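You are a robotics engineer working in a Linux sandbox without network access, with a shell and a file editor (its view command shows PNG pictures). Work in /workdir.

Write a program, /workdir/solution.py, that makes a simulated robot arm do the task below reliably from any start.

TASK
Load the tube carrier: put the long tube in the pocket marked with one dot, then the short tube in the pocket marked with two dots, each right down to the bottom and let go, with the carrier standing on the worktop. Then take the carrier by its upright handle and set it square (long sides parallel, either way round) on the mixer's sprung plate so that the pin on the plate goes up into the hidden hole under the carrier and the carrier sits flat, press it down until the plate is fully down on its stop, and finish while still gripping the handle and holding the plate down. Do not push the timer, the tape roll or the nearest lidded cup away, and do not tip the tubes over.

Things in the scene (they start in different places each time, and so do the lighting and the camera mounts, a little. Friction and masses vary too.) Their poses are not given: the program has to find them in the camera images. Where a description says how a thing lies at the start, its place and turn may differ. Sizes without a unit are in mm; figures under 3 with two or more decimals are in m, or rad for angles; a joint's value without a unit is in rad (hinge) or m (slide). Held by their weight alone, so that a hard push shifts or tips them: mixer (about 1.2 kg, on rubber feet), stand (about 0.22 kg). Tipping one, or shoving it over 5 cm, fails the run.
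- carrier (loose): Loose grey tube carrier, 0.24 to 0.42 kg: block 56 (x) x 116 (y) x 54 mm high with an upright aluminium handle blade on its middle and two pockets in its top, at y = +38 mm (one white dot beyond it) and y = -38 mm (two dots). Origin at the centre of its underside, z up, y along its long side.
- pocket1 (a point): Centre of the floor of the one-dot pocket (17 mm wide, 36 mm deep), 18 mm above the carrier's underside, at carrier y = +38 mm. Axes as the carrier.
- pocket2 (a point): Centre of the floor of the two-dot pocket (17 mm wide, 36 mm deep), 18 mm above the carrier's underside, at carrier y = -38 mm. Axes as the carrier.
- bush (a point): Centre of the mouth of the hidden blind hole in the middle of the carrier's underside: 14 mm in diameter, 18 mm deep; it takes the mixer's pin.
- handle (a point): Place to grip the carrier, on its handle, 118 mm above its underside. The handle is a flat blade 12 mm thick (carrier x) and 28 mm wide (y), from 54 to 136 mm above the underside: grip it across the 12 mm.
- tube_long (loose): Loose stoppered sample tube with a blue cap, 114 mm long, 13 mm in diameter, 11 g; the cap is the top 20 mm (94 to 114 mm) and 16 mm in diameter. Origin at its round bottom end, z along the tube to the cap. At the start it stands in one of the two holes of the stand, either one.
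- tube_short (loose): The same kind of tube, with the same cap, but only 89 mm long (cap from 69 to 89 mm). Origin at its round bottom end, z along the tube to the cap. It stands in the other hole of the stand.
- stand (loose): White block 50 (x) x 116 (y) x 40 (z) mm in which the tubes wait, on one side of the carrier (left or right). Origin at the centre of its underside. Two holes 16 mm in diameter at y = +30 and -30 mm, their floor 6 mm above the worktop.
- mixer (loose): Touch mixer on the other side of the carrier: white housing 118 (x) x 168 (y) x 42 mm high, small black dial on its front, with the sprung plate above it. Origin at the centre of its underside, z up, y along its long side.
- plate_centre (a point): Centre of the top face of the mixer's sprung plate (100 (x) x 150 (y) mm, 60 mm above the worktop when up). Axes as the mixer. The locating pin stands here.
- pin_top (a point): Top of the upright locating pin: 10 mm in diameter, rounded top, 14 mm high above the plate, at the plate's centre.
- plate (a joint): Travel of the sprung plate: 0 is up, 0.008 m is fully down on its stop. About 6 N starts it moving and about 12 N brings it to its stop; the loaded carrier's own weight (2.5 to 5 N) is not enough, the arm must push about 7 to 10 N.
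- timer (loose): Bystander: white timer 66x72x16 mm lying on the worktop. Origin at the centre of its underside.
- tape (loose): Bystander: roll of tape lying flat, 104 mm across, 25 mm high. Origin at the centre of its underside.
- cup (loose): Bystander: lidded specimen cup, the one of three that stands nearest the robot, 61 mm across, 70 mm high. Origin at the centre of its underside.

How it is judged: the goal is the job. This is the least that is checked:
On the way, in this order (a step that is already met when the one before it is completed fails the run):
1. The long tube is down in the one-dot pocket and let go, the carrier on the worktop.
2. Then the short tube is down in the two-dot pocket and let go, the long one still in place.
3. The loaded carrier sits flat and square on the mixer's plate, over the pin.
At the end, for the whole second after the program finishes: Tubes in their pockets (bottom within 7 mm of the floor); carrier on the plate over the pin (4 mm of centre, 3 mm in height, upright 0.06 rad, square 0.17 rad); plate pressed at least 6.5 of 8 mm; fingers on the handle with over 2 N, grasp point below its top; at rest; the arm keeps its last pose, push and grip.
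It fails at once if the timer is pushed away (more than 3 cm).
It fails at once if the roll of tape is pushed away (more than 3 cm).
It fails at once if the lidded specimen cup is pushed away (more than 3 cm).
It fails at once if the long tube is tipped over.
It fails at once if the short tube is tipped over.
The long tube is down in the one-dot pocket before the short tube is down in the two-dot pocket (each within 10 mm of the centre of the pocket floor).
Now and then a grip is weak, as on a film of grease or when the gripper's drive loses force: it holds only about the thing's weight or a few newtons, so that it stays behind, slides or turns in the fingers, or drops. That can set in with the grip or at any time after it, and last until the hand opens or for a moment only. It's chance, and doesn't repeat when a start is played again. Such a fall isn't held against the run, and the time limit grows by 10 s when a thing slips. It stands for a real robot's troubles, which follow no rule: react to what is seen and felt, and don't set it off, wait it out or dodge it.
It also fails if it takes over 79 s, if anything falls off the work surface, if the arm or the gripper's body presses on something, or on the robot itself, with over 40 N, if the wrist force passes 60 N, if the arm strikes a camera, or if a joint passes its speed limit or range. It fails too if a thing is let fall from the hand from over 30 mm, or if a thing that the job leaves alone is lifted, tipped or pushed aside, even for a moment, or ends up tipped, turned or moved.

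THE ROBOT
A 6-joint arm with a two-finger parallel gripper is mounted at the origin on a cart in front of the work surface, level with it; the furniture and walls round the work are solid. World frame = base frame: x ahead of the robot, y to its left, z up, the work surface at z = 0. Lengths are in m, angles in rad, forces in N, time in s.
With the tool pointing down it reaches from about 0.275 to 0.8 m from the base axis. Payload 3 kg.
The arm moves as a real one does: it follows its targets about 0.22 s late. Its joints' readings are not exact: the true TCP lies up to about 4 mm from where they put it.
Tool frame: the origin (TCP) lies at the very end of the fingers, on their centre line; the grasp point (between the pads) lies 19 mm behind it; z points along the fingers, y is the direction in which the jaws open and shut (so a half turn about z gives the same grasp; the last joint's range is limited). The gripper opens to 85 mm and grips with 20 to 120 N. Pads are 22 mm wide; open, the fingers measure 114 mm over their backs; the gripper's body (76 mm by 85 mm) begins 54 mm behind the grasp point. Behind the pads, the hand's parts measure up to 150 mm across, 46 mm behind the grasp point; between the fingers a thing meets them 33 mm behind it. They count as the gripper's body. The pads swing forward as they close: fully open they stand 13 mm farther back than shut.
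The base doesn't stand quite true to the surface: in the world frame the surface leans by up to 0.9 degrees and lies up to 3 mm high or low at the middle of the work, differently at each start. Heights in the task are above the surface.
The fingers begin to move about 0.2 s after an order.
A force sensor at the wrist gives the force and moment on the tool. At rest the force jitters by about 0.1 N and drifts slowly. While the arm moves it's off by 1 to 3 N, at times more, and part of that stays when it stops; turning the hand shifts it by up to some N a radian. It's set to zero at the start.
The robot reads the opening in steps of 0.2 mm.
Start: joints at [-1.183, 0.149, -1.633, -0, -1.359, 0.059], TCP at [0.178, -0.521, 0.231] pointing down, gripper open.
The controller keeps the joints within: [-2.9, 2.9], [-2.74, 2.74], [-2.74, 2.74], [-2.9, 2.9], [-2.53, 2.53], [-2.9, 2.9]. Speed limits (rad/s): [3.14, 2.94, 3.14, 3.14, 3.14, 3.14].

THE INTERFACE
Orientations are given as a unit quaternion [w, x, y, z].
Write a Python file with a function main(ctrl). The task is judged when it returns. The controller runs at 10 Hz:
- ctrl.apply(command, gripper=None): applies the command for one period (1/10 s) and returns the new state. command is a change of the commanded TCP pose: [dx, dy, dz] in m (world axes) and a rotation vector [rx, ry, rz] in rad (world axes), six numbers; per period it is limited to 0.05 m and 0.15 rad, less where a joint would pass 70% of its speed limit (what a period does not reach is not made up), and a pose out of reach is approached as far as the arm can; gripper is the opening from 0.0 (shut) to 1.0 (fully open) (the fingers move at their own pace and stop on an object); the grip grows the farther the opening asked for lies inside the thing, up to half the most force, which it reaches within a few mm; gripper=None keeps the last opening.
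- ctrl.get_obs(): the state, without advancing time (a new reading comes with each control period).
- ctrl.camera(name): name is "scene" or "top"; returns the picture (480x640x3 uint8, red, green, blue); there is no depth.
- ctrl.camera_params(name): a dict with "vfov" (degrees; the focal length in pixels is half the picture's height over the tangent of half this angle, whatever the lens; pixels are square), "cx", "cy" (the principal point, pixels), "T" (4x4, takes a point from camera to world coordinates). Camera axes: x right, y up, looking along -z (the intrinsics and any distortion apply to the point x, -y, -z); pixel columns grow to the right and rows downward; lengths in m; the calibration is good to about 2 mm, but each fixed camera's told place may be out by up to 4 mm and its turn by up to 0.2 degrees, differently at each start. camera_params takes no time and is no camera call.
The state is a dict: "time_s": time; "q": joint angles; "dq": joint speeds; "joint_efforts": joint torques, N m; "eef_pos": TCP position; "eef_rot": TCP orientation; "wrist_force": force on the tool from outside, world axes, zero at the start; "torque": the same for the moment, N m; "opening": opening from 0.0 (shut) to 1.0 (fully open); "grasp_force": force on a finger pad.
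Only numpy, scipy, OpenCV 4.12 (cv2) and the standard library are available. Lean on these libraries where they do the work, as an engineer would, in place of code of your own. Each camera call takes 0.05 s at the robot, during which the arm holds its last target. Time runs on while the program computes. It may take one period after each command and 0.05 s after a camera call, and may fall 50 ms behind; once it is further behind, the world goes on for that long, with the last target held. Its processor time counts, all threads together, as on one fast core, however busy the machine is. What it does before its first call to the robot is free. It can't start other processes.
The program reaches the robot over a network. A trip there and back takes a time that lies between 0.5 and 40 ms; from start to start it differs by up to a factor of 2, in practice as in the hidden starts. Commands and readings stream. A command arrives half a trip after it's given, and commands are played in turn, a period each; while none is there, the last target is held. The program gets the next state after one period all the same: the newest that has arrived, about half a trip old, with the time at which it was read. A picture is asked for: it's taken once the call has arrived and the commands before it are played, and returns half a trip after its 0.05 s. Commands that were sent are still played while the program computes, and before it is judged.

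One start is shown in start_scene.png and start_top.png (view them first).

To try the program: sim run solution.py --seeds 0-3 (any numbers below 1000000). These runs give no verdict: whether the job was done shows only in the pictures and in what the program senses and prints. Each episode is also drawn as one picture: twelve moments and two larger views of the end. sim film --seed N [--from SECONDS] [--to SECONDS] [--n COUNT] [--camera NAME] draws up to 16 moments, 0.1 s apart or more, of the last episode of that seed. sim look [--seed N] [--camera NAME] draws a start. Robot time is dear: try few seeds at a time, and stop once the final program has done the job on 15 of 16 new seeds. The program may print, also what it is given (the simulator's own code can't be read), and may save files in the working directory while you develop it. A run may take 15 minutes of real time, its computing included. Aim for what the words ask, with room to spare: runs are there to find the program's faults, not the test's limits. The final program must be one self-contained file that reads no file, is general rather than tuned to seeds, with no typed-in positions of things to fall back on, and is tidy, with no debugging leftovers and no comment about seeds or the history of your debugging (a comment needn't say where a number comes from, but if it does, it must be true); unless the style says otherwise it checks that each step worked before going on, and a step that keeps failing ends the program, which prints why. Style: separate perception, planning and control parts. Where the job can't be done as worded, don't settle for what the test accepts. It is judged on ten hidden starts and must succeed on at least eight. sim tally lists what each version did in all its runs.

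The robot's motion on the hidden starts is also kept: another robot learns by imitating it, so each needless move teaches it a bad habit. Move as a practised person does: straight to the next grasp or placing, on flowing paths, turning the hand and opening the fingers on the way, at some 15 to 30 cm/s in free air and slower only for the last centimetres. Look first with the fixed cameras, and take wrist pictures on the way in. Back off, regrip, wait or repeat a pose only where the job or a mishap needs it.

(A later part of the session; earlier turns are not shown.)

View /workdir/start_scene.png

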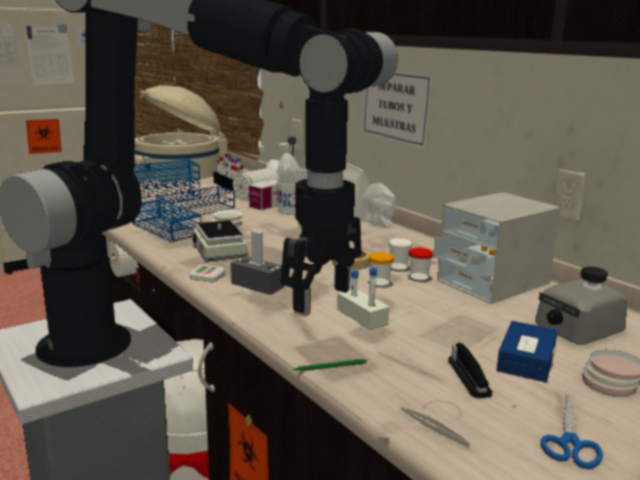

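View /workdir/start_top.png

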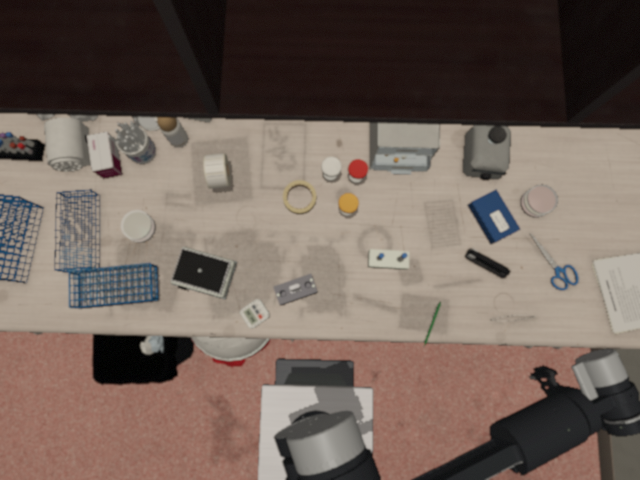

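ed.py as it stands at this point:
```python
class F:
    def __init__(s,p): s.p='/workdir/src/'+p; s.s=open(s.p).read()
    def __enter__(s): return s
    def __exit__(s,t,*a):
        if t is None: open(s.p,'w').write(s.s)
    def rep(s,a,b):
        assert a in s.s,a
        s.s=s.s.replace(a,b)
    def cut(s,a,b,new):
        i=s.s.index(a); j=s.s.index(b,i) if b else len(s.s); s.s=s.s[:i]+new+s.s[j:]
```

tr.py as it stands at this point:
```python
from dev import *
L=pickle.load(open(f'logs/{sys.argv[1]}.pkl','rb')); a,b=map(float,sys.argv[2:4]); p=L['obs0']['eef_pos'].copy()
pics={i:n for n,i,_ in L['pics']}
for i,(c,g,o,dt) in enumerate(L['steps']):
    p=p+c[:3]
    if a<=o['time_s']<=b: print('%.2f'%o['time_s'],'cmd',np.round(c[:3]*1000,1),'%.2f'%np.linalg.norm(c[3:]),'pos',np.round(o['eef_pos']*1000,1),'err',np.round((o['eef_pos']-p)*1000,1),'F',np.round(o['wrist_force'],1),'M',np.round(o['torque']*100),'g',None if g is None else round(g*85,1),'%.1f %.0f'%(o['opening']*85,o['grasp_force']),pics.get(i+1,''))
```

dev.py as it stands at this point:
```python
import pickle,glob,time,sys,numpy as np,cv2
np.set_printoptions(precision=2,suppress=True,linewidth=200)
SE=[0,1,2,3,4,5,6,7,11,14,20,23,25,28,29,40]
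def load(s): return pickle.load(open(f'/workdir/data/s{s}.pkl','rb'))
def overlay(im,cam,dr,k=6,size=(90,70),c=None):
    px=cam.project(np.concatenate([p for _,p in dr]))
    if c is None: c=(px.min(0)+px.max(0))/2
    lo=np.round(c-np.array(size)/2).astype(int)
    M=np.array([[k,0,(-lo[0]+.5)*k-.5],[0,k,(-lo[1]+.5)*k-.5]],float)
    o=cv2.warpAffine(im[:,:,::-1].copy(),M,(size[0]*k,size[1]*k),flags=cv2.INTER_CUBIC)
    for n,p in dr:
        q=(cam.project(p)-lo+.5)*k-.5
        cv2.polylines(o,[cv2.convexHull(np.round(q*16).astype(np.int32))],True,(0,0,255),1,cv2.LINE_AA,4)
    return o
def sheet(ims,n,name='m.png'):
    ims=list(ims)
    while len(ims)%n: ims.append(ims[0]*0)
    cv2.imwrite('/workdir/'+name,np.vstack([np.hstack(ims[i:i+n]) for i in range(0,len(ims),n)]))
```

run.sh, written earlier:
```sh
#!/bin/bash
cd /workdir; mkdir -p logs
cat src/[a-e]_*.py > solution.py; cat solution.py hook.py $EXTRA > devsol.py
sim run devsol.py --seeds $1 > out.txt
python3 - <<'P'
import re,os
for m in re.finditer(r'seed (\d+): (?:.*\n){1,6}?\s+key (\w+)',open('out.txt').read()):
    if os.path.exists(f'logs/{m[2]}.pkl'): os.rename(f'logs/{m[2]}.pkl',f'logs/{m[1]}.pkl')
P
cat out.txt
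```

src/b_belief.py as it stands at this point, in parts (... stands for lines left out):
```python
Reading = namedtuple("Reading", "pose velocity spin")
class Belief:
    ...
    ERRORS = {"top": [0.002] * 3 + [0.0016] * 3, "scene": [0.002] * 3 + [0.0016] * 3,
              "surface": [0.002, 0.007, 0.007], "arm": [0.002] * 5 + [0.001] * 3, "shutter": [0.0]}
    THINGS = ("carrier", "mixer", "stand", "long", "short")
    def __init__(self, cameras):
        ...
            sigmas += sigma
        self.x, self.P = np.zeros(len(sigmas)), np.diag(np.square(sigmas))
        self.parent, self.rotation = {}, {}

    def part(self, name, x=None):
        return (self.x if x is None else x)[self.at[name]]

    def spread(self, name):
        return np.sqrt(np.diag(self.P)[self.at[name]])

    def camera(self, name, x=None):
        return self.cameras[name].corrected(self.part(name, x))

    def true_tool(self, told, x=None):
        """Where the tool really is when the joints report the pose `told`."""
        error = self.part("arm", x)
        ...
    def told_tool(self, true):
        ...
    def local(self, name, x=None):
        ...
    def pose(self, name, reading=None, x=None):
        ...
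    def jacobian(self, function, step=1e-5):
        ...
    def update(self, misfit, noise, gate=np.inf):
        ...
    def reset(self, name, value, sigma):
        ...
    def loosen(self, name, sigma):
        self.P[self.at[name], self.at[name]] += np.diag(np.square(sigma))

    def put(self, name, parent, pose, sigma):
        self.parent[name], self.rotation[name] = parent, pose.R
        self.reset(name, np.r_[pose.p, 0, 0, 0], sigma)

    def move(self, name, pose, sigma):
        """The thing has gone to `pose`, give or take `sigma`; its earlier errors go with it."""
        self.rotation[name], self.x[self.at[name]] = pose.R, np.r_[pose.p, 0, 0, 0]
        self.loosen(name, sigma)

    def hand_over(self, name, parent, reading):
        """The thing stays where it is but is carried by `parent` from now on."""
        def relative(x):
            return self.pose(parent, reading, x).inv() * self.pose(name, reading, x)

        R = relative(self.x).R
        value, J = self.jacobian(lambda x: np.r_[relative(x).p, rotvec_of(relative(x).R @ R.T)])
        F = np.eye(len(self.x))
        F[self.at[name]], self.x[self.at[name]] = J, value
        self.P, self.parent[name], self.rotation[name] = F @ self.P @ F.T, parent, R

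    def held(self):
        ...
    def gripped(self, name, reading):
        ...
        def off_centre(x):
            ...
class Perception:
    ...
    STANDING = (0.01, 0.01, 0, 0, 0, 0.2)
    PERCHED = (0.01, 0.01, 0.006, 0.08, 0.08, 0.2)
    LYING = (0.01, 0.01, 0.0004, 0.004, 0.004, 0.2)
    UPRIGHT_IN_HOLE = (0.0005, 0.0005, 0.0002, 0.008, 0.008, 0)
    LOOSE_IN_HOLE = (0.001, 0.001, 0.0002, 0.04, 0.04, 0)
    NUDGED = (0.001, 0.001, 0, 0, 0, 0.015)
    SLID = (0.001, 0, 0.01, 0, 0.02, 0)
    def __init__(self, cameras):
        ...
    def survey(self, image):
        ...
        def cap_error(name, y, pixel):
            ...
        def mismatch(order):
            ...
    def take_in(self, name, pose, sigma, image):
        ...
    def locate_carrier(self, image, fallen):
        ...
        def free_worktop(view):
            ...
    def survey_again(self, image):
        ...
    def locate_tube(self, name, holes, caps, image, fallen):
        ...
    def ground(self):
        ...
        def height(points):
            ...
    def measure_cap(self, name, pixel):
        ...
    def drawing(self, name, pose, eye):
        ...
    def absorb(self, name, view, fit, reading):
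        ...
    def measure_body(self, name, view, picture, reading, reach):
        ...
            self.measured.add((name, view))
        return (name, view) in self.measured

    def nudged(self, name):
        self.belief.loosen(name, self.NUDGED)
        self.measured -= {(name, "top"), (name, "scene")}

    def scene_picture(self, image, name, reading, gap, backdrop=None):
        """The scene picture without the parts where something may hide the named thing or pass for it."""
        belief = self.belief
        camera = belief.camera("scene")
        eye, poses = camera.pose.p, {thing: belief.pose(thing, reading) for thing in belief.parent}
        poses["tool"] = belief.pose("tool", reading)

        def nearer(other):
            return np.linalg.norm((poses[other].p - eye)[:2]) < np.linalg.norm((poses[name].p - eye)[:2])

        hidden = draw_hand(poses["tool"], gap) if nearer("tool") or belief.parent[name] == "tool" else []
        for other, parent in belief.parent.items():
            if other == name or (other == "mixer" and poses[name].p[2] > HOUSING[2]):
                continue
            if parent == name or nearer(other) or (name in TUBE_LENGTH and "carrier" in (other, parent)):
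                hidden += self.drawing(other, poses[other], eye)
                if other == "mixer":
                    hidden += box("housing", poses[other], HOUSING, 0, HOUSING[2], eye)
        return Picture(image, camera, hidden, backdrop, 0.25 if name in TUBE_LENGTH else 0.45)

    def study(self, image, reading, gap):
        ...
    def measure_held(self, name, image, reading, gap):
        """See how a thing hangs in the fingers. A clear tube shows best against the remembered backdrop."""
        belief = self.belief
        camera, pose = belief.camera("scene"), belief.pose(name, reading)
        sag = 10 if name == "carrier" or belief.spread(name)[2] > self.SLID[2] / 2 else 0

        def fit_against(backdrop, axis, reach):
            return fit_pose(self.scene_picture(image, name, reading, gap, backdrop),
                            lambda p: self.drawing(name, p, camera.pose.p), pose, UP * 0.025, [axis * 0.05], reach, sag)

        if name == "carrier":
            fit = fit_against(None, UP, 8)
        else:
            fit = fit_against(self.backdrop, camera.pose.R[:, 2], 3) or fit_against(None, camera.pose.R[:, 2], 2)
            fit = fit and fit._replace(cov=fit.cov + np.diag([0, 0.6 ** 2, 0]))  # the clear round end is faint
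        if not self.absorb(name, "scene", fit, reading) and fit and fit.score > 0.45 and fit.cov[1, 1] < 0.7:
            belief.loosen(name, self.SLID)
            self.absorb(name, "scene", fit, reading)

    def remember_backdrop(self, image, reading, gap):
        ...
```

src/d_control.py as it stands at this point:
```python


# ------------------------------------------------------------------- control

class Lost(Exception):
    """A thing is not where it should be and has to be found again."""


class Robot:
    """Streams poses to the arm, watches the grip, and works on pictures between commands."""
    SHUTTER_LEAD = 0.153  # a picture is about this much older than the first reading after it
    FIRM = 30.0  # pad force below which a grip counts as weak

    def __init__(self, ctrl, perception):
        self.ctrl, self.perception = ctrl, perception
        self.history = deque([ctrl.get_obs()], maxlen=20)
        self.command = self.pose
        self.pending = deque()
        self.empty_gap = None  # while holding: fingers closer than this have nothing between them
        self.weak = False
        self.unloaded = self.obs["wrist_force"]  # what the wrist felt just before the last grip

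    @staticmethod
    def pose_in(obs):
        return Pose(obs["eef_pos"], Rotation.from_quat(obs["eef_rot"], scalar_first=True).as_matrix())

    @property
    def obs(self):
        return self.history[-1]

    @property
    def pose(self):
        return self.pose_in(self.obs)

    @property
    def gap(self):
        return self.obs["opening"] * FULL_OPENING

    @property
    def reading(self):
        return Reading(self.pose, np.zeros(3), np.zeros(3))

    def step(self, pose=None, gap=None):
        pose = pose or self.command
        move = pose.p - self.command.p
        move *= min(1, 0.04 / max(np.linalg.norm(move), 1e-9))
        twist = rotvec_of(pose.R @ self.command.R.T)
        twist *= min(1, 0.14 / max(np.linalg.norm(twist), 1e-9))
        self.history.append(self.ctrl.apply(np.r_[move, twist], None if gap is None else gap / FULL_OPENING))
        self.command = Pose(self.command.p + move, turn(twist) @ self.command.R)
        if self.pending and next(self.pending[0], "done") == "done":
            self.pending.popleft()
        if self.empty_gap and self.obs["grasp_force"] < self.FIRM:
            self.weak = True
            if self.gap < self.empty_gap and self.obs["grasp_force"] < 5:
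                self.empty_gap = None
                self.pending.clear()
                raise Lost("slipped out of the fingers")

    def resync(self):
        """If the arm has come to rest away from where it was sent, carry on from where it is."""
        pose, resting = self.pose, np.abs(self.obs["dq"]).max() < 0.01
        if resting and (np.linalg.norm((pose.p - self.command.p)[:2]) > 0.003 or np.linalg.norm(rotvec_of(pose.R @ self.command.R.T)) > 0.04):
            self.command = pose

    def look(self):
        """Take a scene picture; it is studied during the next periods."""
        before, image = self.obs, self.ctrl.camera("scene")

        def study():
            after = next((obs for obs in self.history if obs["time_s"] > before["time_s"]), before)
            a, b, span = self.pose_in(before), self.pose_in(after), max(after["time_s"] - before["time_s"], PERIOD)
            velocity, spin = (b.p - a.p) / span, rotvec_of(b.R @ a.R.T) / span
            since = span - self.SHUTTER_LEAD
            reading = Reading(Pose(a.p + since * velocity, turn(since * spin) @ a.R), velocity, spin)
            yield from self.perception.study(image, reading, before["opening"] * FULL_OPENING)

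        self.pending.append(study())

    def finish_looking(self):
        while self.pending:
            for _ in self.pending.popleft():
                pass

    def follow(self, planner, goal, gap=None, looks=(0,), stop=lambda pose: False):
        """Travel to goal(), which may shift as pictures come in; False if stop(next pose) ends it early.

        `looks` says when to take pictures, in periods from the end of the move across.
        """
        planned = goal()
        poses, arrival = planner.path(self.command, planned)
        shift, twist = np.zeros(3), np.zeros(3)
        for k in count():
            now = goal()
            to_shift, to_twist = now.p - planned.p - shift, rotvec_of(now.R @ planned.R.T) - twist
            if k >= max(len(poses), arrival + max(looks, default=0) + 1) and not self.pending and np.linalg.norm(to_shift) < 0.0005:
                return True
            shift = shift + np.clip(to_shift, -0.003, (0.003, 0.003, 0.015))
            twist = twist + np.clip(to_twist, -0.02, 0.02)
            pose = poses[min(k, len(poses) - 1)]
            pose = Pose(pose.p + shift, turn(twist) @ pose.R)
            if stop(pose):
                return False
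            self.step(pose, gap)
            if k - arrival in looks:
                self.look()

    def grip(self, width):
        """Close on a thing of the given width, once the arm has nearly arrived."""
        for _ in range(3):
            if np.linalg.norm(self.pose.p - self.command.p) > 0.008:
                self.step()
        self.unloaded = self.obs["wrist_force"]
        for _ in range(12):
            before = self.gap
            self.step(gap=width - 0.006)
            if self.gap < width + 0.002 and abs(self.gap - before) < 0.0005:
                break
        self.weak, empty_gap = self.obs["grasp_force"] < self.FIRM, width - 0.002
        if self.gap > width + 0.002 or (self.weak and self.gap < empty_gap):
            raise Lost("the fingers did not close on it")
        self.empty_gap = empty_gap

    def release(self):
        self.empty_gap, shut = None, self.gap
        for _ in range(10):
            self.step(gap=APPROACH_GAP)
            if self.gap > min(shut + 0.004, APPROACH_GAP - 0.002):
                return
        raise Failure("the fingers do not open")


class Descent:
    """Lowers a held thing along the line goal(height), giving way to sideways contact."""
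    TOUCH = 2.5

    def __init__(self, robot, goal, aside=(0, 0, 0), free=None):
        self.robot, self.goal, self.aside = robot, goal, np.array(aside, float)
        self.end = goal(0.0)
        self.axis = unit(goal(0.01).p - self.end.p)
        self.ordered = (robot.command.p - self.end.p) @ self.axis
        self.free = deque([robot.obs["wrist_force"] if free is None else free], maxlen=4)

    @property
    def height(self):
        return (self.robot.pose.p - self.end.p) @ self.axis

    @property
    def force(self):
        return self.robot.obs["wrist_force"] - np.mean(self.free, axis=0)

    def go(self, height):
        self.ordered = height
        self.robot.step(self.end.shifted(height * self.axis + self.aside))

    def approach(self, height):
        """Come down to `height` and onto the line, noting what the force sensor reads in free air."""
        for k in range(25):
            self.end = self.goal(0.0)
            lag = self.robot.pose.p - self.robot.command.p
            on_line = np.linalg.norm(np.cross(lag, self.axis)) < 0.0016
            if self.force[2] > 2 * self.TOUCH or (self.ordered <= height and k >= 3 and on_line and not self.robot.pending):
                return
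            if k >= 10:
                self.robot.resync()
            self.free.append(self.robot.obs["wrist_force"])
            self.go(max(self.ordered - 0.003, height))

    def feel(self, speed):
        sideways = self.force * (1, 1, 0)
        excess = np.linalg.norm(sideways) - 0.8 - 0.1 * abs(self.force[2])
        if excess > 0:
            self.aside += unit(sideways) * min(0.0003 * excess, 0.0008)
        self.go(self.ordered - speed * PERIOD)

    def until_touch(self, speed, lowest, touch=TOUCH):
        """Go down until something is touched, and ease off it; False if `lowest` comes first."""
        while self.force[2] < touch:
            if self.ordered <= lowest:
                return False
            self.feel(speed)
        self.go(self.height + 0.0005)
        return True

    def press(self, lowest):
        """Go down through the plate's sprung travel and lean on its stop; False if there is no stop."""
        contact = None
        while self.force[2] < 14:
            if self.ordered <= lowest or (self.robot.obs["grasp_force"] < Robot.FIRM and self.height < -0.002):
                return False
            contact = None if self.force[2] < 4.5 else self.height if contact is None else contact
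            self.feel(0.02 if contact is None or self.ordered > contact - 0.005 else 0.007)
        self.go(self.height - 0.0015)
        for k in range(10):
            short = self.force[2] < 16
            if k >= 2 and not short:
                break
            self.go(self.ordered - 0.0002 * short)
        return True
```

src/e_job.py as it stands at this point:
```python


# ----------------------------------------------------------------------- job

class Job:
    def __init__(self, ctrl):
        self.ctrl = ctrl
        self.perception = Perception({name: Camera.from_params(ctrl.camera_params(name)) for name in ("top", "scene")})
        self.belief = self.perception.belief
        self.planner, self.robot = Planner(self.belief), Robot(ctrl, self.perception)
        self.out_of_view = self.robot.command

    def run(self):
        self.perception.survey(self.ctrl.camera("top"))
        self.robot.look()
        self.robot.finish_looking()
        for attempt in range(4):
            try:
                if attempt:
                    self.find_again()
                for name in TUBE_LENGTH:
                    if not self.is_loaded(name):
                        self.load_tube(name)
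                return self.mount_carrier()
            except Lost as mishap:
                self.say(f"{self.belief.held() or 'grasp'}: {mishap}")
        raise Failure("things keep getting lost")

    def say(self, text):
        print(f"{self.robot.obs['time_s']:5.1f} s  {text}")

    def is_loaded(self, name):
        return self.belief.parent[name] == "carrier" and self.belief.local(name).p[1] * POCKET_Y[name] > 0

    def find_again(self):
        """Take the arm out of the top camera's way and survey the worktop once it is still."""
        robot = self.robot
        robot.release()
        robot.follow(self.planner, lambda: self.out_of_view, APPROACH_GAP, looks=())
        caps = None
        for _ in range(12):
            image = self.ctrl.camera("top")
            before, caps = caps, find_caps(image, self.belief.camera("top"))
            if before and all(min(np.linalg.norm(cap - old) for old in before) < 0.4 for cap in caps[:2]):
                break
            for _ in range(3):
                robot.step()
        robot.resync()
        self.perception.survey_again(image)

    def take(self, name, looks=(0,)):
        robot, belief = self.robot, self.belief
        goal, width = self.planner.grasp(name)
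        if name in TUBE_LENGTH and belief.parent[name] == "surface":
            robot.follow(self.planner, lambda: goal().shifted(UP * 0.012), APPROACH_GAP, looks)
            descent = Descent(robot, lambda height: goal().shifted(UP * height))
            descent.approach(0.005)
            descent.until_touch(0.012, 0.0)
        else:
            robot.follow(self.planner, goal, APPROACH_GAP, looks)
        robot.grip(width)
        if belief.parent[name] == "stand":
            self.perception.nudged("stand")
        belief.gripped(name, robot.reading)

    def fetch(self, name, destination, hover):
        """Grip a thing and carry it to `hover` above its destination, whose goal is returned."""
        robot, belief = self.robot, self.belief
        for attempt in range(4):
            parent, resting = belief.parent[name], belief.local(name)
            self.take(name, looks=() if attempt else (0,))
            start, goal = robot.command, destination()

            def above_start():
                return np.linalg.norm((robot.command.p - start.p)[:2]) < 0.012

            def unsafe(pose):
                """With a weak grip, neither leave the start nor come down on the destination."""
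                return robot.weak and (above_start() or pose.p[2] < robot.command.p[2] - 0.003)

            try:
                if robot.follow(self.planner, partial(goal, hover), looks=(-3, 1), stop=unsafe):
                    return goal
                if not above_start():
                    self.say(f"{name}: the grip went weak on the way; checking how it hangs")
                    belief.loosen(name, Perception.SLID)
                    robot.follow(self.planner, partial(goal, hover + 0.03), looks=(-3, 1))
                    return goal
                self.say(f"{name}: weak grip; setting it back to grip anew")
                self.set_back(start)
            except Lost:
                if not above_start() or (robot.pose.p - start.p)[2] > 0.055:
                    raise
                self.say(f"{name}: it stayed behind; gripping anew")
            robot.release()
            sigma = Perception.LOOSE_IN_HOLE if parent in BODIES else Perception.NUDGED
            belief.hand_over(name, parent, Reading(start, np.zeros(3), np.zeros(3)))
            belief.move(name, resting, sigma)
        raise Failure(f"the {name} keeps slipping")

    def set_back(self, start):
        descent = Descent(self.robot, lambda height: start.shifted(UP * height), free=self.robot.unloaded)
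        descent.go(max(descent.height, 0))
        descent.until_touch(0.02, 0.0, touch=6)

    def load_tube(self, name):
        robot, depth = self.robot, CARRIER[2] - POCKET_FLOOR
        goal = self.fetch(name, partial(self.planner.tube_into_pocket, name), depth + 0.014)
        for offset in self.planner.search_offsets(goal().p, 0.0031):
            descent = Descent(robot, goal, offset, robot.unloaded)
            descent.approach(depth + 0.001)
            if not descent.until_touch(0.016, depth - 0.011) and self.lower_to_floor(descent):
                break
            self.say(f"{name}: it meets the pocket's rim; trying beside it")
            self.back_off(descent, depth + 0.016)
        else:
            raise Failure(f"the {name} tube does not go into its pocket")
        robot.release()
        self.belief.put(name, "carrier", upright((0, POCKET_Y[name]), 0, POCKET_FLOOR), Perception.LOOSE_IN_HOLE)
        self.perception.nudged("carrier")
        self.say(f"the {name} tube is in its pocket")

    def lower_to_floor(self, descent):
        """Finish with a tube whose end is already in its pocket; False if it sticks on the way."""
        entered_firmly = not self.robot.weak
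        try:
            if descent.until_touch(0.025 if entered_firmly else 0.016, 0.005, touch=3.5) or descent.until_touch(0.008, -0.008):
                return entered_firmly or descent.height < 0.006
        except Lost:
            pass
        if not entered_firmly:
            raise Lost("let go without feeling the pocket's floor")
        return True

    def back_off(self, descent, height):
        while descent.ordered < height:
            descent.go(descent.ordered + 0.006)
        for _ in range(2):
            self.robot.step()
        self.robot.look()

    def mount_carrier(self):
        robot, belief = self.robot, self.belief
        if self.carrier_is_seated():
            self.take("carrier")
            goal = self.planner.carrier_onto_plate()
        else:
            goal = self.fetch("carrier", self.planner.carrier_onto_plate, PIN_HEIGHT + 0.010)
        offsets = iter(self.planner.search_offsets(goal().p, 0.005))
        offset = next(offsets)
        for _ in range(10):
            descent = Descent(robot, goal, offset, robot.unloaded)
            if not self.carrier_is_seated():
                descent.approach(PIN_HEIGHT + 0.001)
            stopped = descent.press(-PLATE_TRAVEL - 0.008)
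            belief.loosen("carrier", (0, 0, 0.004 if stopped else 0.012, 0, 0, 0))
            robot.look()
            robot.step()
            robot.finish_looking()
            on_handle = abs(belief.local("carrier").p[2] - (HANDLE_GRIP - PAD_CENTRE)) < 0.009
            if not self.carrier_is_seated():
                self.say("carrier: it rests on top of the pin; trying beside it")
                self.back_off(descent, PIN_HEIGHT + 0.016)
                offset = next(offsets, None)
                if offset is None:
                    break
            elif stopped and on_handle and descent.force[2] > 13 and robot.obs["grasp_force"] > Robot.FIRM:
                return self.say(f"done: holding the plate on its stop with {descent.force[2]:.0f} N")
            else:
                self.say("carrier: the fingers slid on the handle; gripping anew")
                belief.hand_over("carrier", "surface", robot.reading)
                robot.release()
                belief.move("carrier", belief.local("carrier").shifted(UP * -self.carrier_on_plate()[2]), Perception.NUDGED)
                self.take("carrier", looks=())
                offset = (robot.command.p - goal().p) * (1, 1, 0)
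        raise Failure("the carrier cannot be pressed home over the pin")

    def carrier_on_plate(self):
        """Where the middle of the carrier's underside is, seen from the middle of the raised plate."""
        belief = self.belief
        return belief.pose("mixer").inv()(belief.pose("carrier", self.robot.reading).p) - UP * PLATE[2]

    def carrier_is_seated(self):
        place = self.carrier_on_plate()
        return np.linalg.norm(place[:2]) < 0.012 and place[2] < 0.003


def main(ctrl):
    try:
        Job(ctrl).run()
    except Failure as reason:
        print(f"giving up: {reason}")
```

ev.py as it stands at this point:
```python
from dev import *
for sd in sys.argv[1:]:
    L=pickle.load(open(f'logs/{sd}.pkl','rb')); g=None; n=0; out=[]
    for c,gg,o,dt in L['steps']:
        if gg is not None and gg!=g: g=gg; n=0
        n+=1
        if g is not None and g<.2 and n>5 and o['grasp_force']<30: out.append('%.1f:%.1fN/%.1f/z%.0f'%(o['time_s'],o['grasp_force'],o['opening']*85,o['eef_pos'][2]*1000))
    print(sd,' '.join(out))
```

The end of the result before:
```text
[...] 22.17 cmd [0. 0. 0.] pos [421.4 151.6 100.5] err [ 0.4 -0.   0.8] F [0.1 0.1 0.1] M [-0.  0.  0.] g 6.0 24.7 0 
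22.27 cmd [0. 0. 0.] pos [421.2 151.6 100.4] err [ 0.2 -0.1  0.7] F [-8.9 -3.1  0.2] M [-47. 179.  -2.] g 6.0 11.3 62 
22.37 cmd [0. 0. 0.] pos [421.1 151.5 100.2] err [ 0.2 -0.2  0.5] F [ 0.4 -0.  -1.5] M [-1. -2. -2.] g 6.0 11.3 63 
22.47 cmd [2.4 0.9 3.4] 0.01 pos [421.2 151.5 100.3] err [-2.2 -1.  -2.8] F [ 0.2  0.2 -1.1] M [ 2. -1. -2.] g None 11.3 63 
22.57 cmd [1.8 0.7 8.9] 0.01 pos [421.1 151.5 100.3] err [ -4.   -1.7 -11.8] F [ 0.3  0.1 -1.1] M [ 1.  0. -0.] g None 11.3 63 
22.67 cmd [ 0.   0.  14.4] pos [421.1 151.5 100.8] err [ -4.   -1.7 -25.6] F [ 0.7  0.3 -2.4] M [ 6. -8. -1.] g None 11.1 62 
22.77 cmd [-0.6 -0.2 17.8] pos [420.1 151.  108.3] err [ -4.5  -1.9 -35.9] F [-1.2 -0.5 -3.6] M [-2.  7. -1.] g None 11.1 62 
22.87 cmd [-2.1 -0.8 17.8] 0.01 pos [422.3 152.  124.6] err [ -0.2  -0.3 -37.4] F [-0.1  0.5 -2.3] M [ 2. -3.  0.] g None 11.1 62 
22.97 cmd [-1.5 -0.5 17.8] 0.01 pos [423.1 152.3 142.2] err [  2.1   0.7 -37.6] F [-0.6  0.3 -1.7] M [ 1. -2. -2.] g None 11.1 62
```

```bash
cd /workdir; python3 - <<'E'
from ed import F
with F('b_belief.py') as f:
    f.cut('        sag = 10 if name','        if not self.absorb(name, "scene", fit, reading) and fit','''
        def fit_against(backdrop, axis, reach, sag):
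            return fit_pose(self.scene_picture(image, name, reading, gap, backdrop),
                            lambda p: self.drawing(name, p, camera.pose.p), pose, UP * 0.025, [axis * 0.05], reach, sag)

        def clear(fit):
            return fit is not None and fit.score > 0.45 and fit.cov[1, 1] < 0.7

        def fit_tube(sag):
            axis = camera.pose.R[:, 2]
            fit = fit_against(self.backdrop, axis, 3, sag) or fit_against(None, axis, 2, sag)
            return fit and fit._replace(cov=fit.cov + np.diag([0, 0.6 ** 2, 0]))  # the round end is faint

        fit = fit_against(None, UP, 8, 10) if name == "carrier" else fit_tube(0)
        if name != "carrier" and not clear(fit):
            lower = fit_tube(9)
            fit = lower if clear(lower) else fit
''')
    f.rep('and fit and fit.score > 0.45 and fit.cov[1, 1] < 0.7:','and clear(fit):')
    f.cut('    def spread(','    def camera(','')
with F('d_control.py') as f:
    f.cut('    def press(',None,'''    def set_down(self, speed, touch):
        """Go down until something is touched or the arm itself has reached the end of the line."""
        for _ in range(10):
            if self.until_touch(speed, 0.0, touch) or self.height < 0.002:
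                return
            self.go(0.0)

    def press(self, lowest):
        """Go down through the plate's sprung travel and lean on its stop; False if the grip gives way first."""
        contact = None
        while self.force[2] < 14:
            slack = self.robot.obs["grasp_force"] < Robot.FIRM and self.height < -0.002
            if slack or self.height < lowest or self.ordered < lowest - 0.012:
                self.go(self.height)
                return False
            contact = None if self.force[2] < 4.5 else self.height if contact is None else contact
            self.feel(0.02 if contact is None or self.ordered > contact - 0.005 else 0.007)
        self.go(self.height - 0.0015)
        for k in range(25):
            short = self.force[2] < 16
            if k >= 2 and not short:
                return self.height > lowest
            self.go(self.ordered - 0.0003 * short)
        return False
''')
with F('e_job.py') as f:
    f.rep('descent.until_touch(0.012, 0.0)','descent.set_down(0.012, Descent.TOUCH)')
    f.cut('    def fetch(','    def load_tube','''    def fetch(self, name, destination, hover):
        """Grip a thing and carry it to `hover` above its destination, whose goal is returned."""
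        robot, belief = self.robot, self.belief
        # A tube can be set back only as long as it is still inside its hole.
        set_back_within, stays_within = (0.1, 0.085) if name == "carrier" else (0.03, 0.06)
        looks = (0,)
        for _ in range(4):
            parent, resting = belief.parent[name], belief.local(name)
            self.take(name, looks)
            start, goal = robot.command, destination()

            def just_lifted(pose, lift):
                return np.linalg.norm((pose.p - start.p)[:2]) < 0.012 and (pose.p - start.p)[2] < lift

            def unsafe(pose):
                """With a weak grip, neither leave the start nor come down on the destination."""
                return robot.weak and (just_lifted(robot.command, set_back_within) or pose.p[2] < robot.command.p[2] - 0.003)

            try:
                if robot.follow(self.planner, partial(goal, hover), looks=(-3, 1), stop=unsafe):
                    return goal
                if not just_lifted(robot.command, set_back_within):
                    self.say(f"{name}: the grip went weak on the way; checking how it hangs")
                    belief.loosen(name, Perception.SLID)
                    robot.follow(self.planner, partial(goal, hover + 0.03), looks=(-3, 1))
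                    return goal
                self.say(f"{name}: weak grip; setting it back to grip anew")
                descent = Descent(robot, lambda height: start.shifted(UP * height), free=robot.unloaded)
                descent.go(max(descent.height, 0))
                descent.set_down(0.02, touch=6)
                looks = ()
            except Lost:
                if not just_lifted(robot.pose, stays_within):
                    raise
                self.say(f"{name}: it stayed behind; gripping anew")
                looks = (0,)
            robot.release()
            self.perception.put_back(name, parent, resting, Reading(start, np.zeros(3), np.zeros(3)))
        raise Failure(f"the {name} keeps slipping")

''')
    f.rep('descent.press(-PLATE_TRAVEL - 0.008)','descent.press(-PLATE_TRAVEL - 0.005)')
    f.cut('                belief.hand_over("carrier", "surface"','        raise Failure("the carrier cannot','''                self.regrip_on_plate()
                offset = (robot.command.p - goal().p) * (1, 1, 0)
''')
    f.rep('''    def carrier_on_plate(''','''    def regrip_on_plate(self):
        """Let the plate come up and take the handle again, from above: the arm is only exact going down."""
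        robot, belief = self.robot, self.belief
        risen = belief.pose("carrier", robot.reading).shifted(-UP * self.carrier_on_plate()[2])
        self.perception.put_back("carrier", "surface", belief.pose("surface").inv() * risen, robot.reading)
        robot.release()
        goal, _ = self.planner.grasp("carrier")
        robot.follow(self.planner, lambda: goal().shifted(UP * 0.03), looks=())
        self.take("carrier", looks=())

    def carrier_on_plate(''')
with F('b_belief.py') as f:
    f.rep('''    def scene_picture(''','''    def put_back(self, name, parent, pose, reading):
        """The thing gripped at `reading` rests at `pose` in the frame of `parent` again."""
        self.belief.hand_over(name, parent, reading)
        self.belief.move(name, pose)
        if parent in BODIES:
            self.belief.loosen(name, self.LOOSE_IN_HOLE)
        else:
            self.nudged(name)

    def scene_picture(''')
    f.cut('    def move(self','    def hand_over','''    def move(self, name, pose):
        """The thing has gone to `pose`, and its errors with it."""
        self.rotation[name], self.x[self.at[name]] = pose.R, np.r_[pose.p, 0, 0, 0]

''')
E
cat > inject.json <<'E'
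{"11":{"drop":{"carrier":{"at":36,"for":15,"by":-0.0001}}},
 "23":{"drop":{"long":{"at":2,"for":3},"carrier":{"at":2,"for":4}}},
 "28":{"drop":{"short":{"at":33,"for":3},"carrier":{"at":17,"for":3}}}}
E
EXTRA=inject.py ./run.sh 11,23,28; sim tally | tail -2
```

```text
seed 11: ran (31.75 s, 0.28 s of it while the program computed)
  peaks : {'wrist_N': 29.32, 'joint_speed': 0.34}
        see long scene none
        touch h 0.9 aside [0.01 0.01 0.  ] [-0.82  0.16  8.35]
     11.1 s  the long tube is in its pocket
        touch h 0.4 aside [0. 0. 0.] [-0.9   0.77  9.84]
     21.3 s  the short tube is in its pocket
        INJECT open carrier 26.85 [ 0.47 -0.14  0.16]
        press False h -7.0 aside [0. 0. 0.] [-0.13 -0.17  9.09]
        on plate [ 0.65 -0.72 -7.52] in hand [-0.38 -0.1  99.8 ]
     27.4 s  carrier: the fingers slid on the handle; gripping anew
        on plate [ 1.03 -0.77  0.  ] in hand [-1.01  0.   99.94]
        press True h -8.1 aside [0.61 0.06 0.  ] [-6.4   1.6  28.84]
        on plate [ 1.47 -0.61 -8.82] in hand [ -1.12   0.01 100.73]
     30.4 s  done: holding the plate on its stop with 29 N
        moved {'stand': ([4.6, 1.7], 0.6), 'mixer': ([3.7, -0.4], 0.2)}
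    slowest periods [0.04 0.05 0.05 0.06]
seed 23: stopped at 30.82 s: the force at the wrist passed 60 N (30.82 s, 0.45 s of it while the program computed)
  peaks : {'wrist_N': 65.04, 'joint_speed': 0.44}
        INJECT open long 5.075 [0.45 0.25 0.1 ]
      5.7 s  long: slipped out of the fingers
        see long scene none
        touch h -0.5 aside [0. 0. 0.] [-1.93 -0.27 17.26]
     19.8 s  the long tube is in its pocket
        touch h -0.0 aside [0. 0. 0.] [-1.44  0.12 14.54]
     28.1 s  the short tube is in its pocket
        INJECT open carrier 30.175 [0.4  0.12 0.1 ]
     30.5 s  carrier: weak grip; setting it back to grip anew
        moved {'stand': ([-1.6, 0.9], 0.6), 'mixer': ([-2.1, 1.4], 0.0)}
    slowest periods [0.03 0.03 0.07 0.16]
seed 28: ran (42.87 s, 0.96 s of it while the program computed)
  peaks : {'wrist_N': 14.57, 'joint_speed': 0.3}
        touch h 0.9 aside [0. 0. 0.] [-1.39  0.07 12.61]
     12.0 s  the long tube is in its pocket
        INJECT open short 18.7 [ 0.49 -0.13  0.2 ]
     19.3 s  short: slipped out of the fingers
        INJECT open carrier 29.9167 [ 0.5  -0.23  0.21]
        see carrier scene REJECT score 0.54 misfit [ 0.42 12.44 -0.69] sd [0.2  0.2  0.32]  ('in hand', array([ 1.14, -0.04, 98.82]), array([ 0.  , -0.01]))
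     30.6 s  carrier: slipped out of the fingers
        press True h -6.2 aside [-1.12 -1.65  0.  ] [-3.15  2.22 18.55]
        on plate [ 0.45 -1.54 -5.49] in hand [ -4.78   0.03 100.03]
     41.6 s  done: holding the plate on its stop with 19 N
        moved {'stand': ([-0.7, -4.7], -0.1), 'mixer': ([-0.5, -1.9], 0.1)}
    slowest periods [0.06 0.07 0.13 0.61]
seed 11 drawn, picture: /workdir/pics/film_52_11.png
seed 23 drawn, picture: /workdir/pics/film_52_23.png
seed 28 drawn, picture: /workdir/pics/film_52_28.png
3 run
version 11, devsol.py: 3 runs, on seeds 11,23,28; peak wrist force 65 N, highest fall 30 mm, largest shift of a thing to be left alone 0 mm
The program as it stands hasn't run.
```

```bash
cd /workdir; python3 tr.py 23 4.8 6 | sed 's/ 0.00 pos/ pos/'; python3 tr.py 23 29.8 31 | sed 's/ 0.00 pos/ pos/';  python3 tr.py 11 27.3 31 | sed 's/ 0.00 pos/ pos/'; python3 -c "
from dev import *
ims=[]
for sd in (23,28):
    L=pickle.load(open(f'logs/{sd}.pkl','rb'))
    t=[i for n,k,i in L['pics'] if n=='top']; print(len(t))
    for im in ([t[-1]] if sd!=28 else [t[2],t[-1]]): ims.append(cv2.resize(im[180:340,170:470,::-1],None,fx=3,fy=3,interpolation=cv2.INTER_CUBIC))
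sheet(ims,2)"
```

View /workdir/m.png

View /workdir/pics/film_52_28.png

```text
4.88 cmd [0. 0. 0.] pos [446.5 251.7  97.6] err [ 0.4 -0.1  1.2] F [-1.  -0.  10.7] M [ 7. 19. -2.] g 10.0 13.9 58 
4.97 cmd [0. 0. 0.] pos [446.5 251.7  97.6] err [ 0.4 -0.   1.3] F [-0.8  0.1  9.4] M [ 6. 15. -2.] g 10.0 13.9 58 
5.08 cmd [2.4 1.4 3.7] 0.01 pos [446.5 251.7  97.6] err [-1.9 -1.4 -2.5] F [-0.8  0.   9.4] M [ 5. 15. -1.] g None 13.9 58 
5.17 cmd [1.5 0.8 9.7] 0.01 pos [446.5 251.7  97.6] err [ -3.4  -2.2 -12.2] F [-0.7  0.   9.5] M [ 5. 16. -1.] g 18.0 13.9 58 
5.28 cmd [ 0.   0.  15.7] pos [446.5 251.7  97.8] err [ -3.4  -2.2 -27.6] F [-0.3 -0.3 -0.7] M [ 1.  1. -0.] g None 13.9 58 
5.38 cmd [-1.  -0.5 19.4] pos [445.5 251.  104.4] err [ -3.5  -2.4 -40.4] F [-0.6 -0.6 -1.2] M [-0.  2. -1.] g None 18.0 0 
5.47 cmd [-2.1 -1.2 19.4] 0.01 pos [446.6 251.7 121.8] err [ -0.3  -0.5 -42.4] F [ 0.5  0.5 -1.6] M [ 1. -1. -1.] g 11.0 18.0 0 
5.58 cmd [-1.9 -2.6 15.7] 0.02 pos [447.4 252.2 141.1] err [  2.4   2.5 -38.8] F [-0.1 -0.2 -0.6] M [ 1. -2.  0.] g None 18.0 0 
5.67 cmd [-3.1 -5.8  9.7] 0.04 pos [445.9 251.2 158.4] err [  4.1   7.3 -31.3] F [-1.  -0.   0.2] M [ 2. -1. -1.] g None 11.1 0 
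5.78 cmd [0. 0. 0.] pos [443.4 249.4 172.6] err [  1.5   5.5 -17.1] F [-1.  -0.4  1. ] M [ 0.  0. -1.] g 38.0 11.1 0 
5.88 cmd [0. 0. 0.] pos [441.3 248.  182.1] err [-0.5  4.2 -7.5] F [-0.5 -1.1  1. ] M [2. 2. 0.] g 38.0 11.1 0 
5.97 cmd [0. 0. 0.] pos [440.8 246.9 186.6] err [-1.   3.1 -3. ] F [-0.5 -0.1  0.6] M [-0.  1. -1.] g 38.0 24.2 0 
29.88 cmd [0. 0. 0.] pos [403.9 118.1 101.5] err [ 0.3 -0.2  1.2] F [-0.2 -0.1 -0. ] M [ 0.  0. -1.] g 6.0 24.7 0 
29.98 cmd [0. 0. 0.] pos [403.9 118.1 101.2] err [ 0.3 -0.2  1. ] F [3.5 1.4 3.4] M [ 32. -64. -11.] g 6.0 11.1 63 
30.07 cmd [0. 0. 0.] pos [403.9 118.1 101.3] err [ 0.3 -0.2  1. ] F [-1.4 -0.2  3.8] M [-5. 15.  3.] g 6.0 11.1 62 
30.18 cmd [2.4 0.7 3.5] 0.01 pos [403.9 118.1 101.3] err [-2.2 -0.9 -2.5] F [-1.4 -0.4  3.9] M [-6. 16.  3.] g None 11.1 62 
30.27 cmd [1.8 0.5 9.1] 0.01 pos [403.9 118.1 101.3] err [ -3.9  -1.5 -11.5] F [-1.3 -0.3  3.9] M [-5. 16.  3.] g 14.0 11.1 62 
30.38 cmd [ 0.   0.  14.6] pos [404.  118.2 101.7] err [ -3.9  -1.4 -25.7] F [ 0.7  0.6 -4.7] M [  3. -11.   1.] g None 11.1 61 
30.48 cmd [-0.6 -0.2 18. ] pos [403.1 117.8 109.2] err [ -4.1  -1.6 -36.2] F [-0.7  0.1 -0.9] M [-2.  2.  1.] g None 14.1 0 
30.57 cmd [ -3.6  -1.1 -36.2] 0.01 pos [405.3 118.6 124.6] err [ 1.7  0.3 15.4] F [-1.1  0.2  0.7] M [-3. 14. -1.] g None 14.1 0 
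30.68 cmd [-0.1  0.  -2. ] pos [407.  119.2 128.1] err [ 3.4  0.9 20.8] F [-1.1 -0.3  2.2] M [-7. 19.  0.] g 0.0 14.1 1 
30.77 cmd [-0. -0. -2.] pos [408.6 119.9 122.6] err [ 5.1  1.6 17.4] F [-0.5  0.3  1.4] M [-4. 19. -0.] g None 14.1 1 
27.40 cmd [0. 0. 0.] pos [ 474.6 -145.   151.2] err [ 0.4 -0.7 -0.8] F [-0.8 -0.2  7. ] M [-1. 12. -6.] g None 12.0 5 
27.50 cmd [0. 0. 0.] pos [ 474.6 -145.   151.2] err [ 0.4 -0.7 -0.7] F [-0.6 -0.4  7.1] M [-2. 13. -6.] g 38.0 12.0 5 
27.60 cmd [0. 0. 0.] pos [ 474.6 -145.   151.2] err [ 0.4 -0.7 -0.7] F [-0.7 -0.3  7. ] M [-1. 12. -6.] g 38.0 12.0 5 
27.70 cmd [0. 0. 0.] pos [ 474.6 -144.9  151.1] err [ 0.4 -0.7 -0.8] F [0.1 0.  0.7] M [ 1. -2.  0.] g 38.0 25.2 0 
27.80 cmd [ 4.  -1.4  5.3] 0.01 pos [ 474.6 -144.9  151.1] err [-3.6  0.7 -6.1] F [-0.  -0.1  0.3] M [1. 0. 0.] g None 37.6 0 
27.90 cmd [ 0.8 -0.4 12.7] pos [ 474.6 -144.9  151.1] err [ -4.4   1.1 -18.8] F [ 0.2 -0.2  0.3] M [-1. -2. -1.] g None 38.1 0 
28.00 cmd [-2.9  0.9 12.7] 0.01 pos [ 473.6 -144.7  154.2] err [ -2.5   0.5 -28.5] F [-0.7  1.2 -1.1] M [ 1.  1. -1.] g None 38.1 0 
28.10 cmd [-1.3  0.4  5.3] pos [ 474.8 -145.   166.1] err [  0.   -0.2 -21.8] F [-0.5 -0.1  0.6] M [ 1. -1.  1.] g None 38.1 0 
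28.20 cmd [ 0.   0.  -2.9] pos [ 475.8 -145.3  178.2] err [ 1.  -0.5 -6.7] F [-0.8 -0.1  0.6] M [ 0.  0. -0.] g 38.0 38.1 0 
28.30 cmd [ 0.   0.  -7.1] pos [ 475.8 -145.3  183.5] err [ 1.  -0.5  5.6] F [-0.2  0.2  1. ] M [ 0. -1.  1.] g 38.0 38.1 0 
28.40 cmd [  0.   0. -10.] pos [ 475.7 -145.2  183.6] err [ 0.9 -0.4 15.8] F [-0.3  0.1  0.2] M [1. 1. 1.] g 38.0 38.1 0 
28.50 cmd [ 0.   0.  -7.1] pos [ 476.9 -145.8  182.8] err [ 2.1 -1.  22. ] F [0.2 0.6 1.1] M [ 0. -0.  0.] g 38.0 38.1 0 
28.60 cmd [ 0.   0.  -2.9] pos [ 477.4 -146.2  175.3] err [ 2.6 -1.4 17.4] F [-0.5  0.2  0.3] M [-0. -1. -1.] g 38.0 38.1 0 
28.70 cmd [0. 0. 0.] pos [ 475.6 -145.8  166.6] err [ 0.8 -1.   8.7] F [ 0.2  0.  -0.6] M [ 1.  2. -0.] g None 38.1 0 
28.80 cmd [0. 0. 0.] pos [ 474.9 -145.7  161.8] err [ 0.1 -0.9  3.9] F [-0.2 -0.3  0.1] M [-0. -1.  1.] g None 38.1 0 
28.90 cmd [0. 0. 0.] pos [ 474.9 -145.7  160.1] err [ 0.1 -0.9  2.2] F [ 0.1 -0.4  0.3] M [ 1. -1. -1.] g 6.0 38.1 0 
29.00 cmd [0. 0. 0.] pos [ 475.  -145.7  159.5] err [ 0.2 -0.9  1.6] F [-0.2 -0.2  0.5] M [-0.  1. -0.] g 6.0 38.1 0 
29.10 cmd [0. 0. 0.] pos [ 474.9 -145.7  159.1] err [ 0.1 -0.9  1.2] F [-0.3 -0.2  0. ] M [-1. -0. -1.] g 6.0 24.7 0 
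29.20 cmd [0. 0. 0.] pos [ 474.8 -145.7  158.8] err [ 0.1 -0.9  1. ] F [ 2.  -0.6  2. ] M [ -7. -25.  -1.] g 6.0 11.1 63 
29.30 cmd [0. 0. 0.] pos [ 474.9 -145.7  158.8] err [ 0.1 -0.9  1. ] F [-0.7 -0.   2.1] M [ 0.  6. -1.] g 6.0 11.1 63 
29.40 cmd [ 0. -0. -2.] pos [ 474.9 -145.6  158.8] err [ 0.1 -0.8  2.9] F [-0.7 -0.   2.1] M [-0.  5. -1.] g None 11.1 63 
29.50 cmd [ 0. -0. -2.] pos [ 475.  -145.7  158.3] err [ 0.2 -0.8  4.4] F [-1.3  0.   3.1] M [ 2. 15. -2.] g None 11.1 63 
29.60 cmd [-0. -0. -2.] pos [ 474.9 -145.7  156.4] err [ 0.2 -0.8  4.5] F [-0.5 -0.4  3.8] M [-4. -1.  1.] g None 11.1 63 
29.70 cmd [ 0. -0. -2.] pos [ 475.  -145.7  154.6] err [ 0.2 -0.8  4.7] F [-0.6 -0.3  5. ] M [-7. -3. -0.] g None 11.1 63 
29.80 cmd [ 0. -0. -2.] pos [ 475.  -145.7  152.8] err [ 0.2 -0.8  4.9] F [-0.6  0.2  6.5] M [-8.  2. -1.] g None 11.1 63 
29.90 cmd [ 0.  -0.  -0.7] pos [ 475.  -145.7  151. ] err [ 0.2 -0.8  3.8] F [-0.7 -0.2  7.8] M [-8. 10. -2.] g None 11.1 63 
30.00 cmd [ 0.  -0.  -0.7] pos [ 475.1 -145.7  150.8] err [ 0.3 -0.9  4.3] F [-3.8  0.7 27.6] M [12. 69. -2.] g None 11.1 67 
30.10 cmd [-0.   0.   2.8] pos [ 475.3 -145.8  150.8] err [ 0.5 -0.9  1.5] F [-6.6  1.3 28.9] M [ 25. 128.  -2.] g None 11.1 67 
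30.20 cmd [0. 0. 0.] pos [ 475.3 -145.8  150.7] err [ 0.5 -0.9  1.5] F [-6.6  1.2 29. ] M [ 25. 129.  -2.] g None 11.1 67 
30.30 cmd [0. 0. 0.] pos [ 475.3 -145.8  150.7] err [ 0.5 -0.9  1.5] F [-6.6  1.3 28.9] M [ 25. 129.  -2.] g None 11.1 67 scene
30.45 cmd [0. 0. 0.] pos [ 475.3 -145.8  150.8] err [ 0.5 -0.9  1.5] F [-6.5  1.3 28.9] M [ 26. 131.  -4.] g 0.0 11.1 67 
3
11
```

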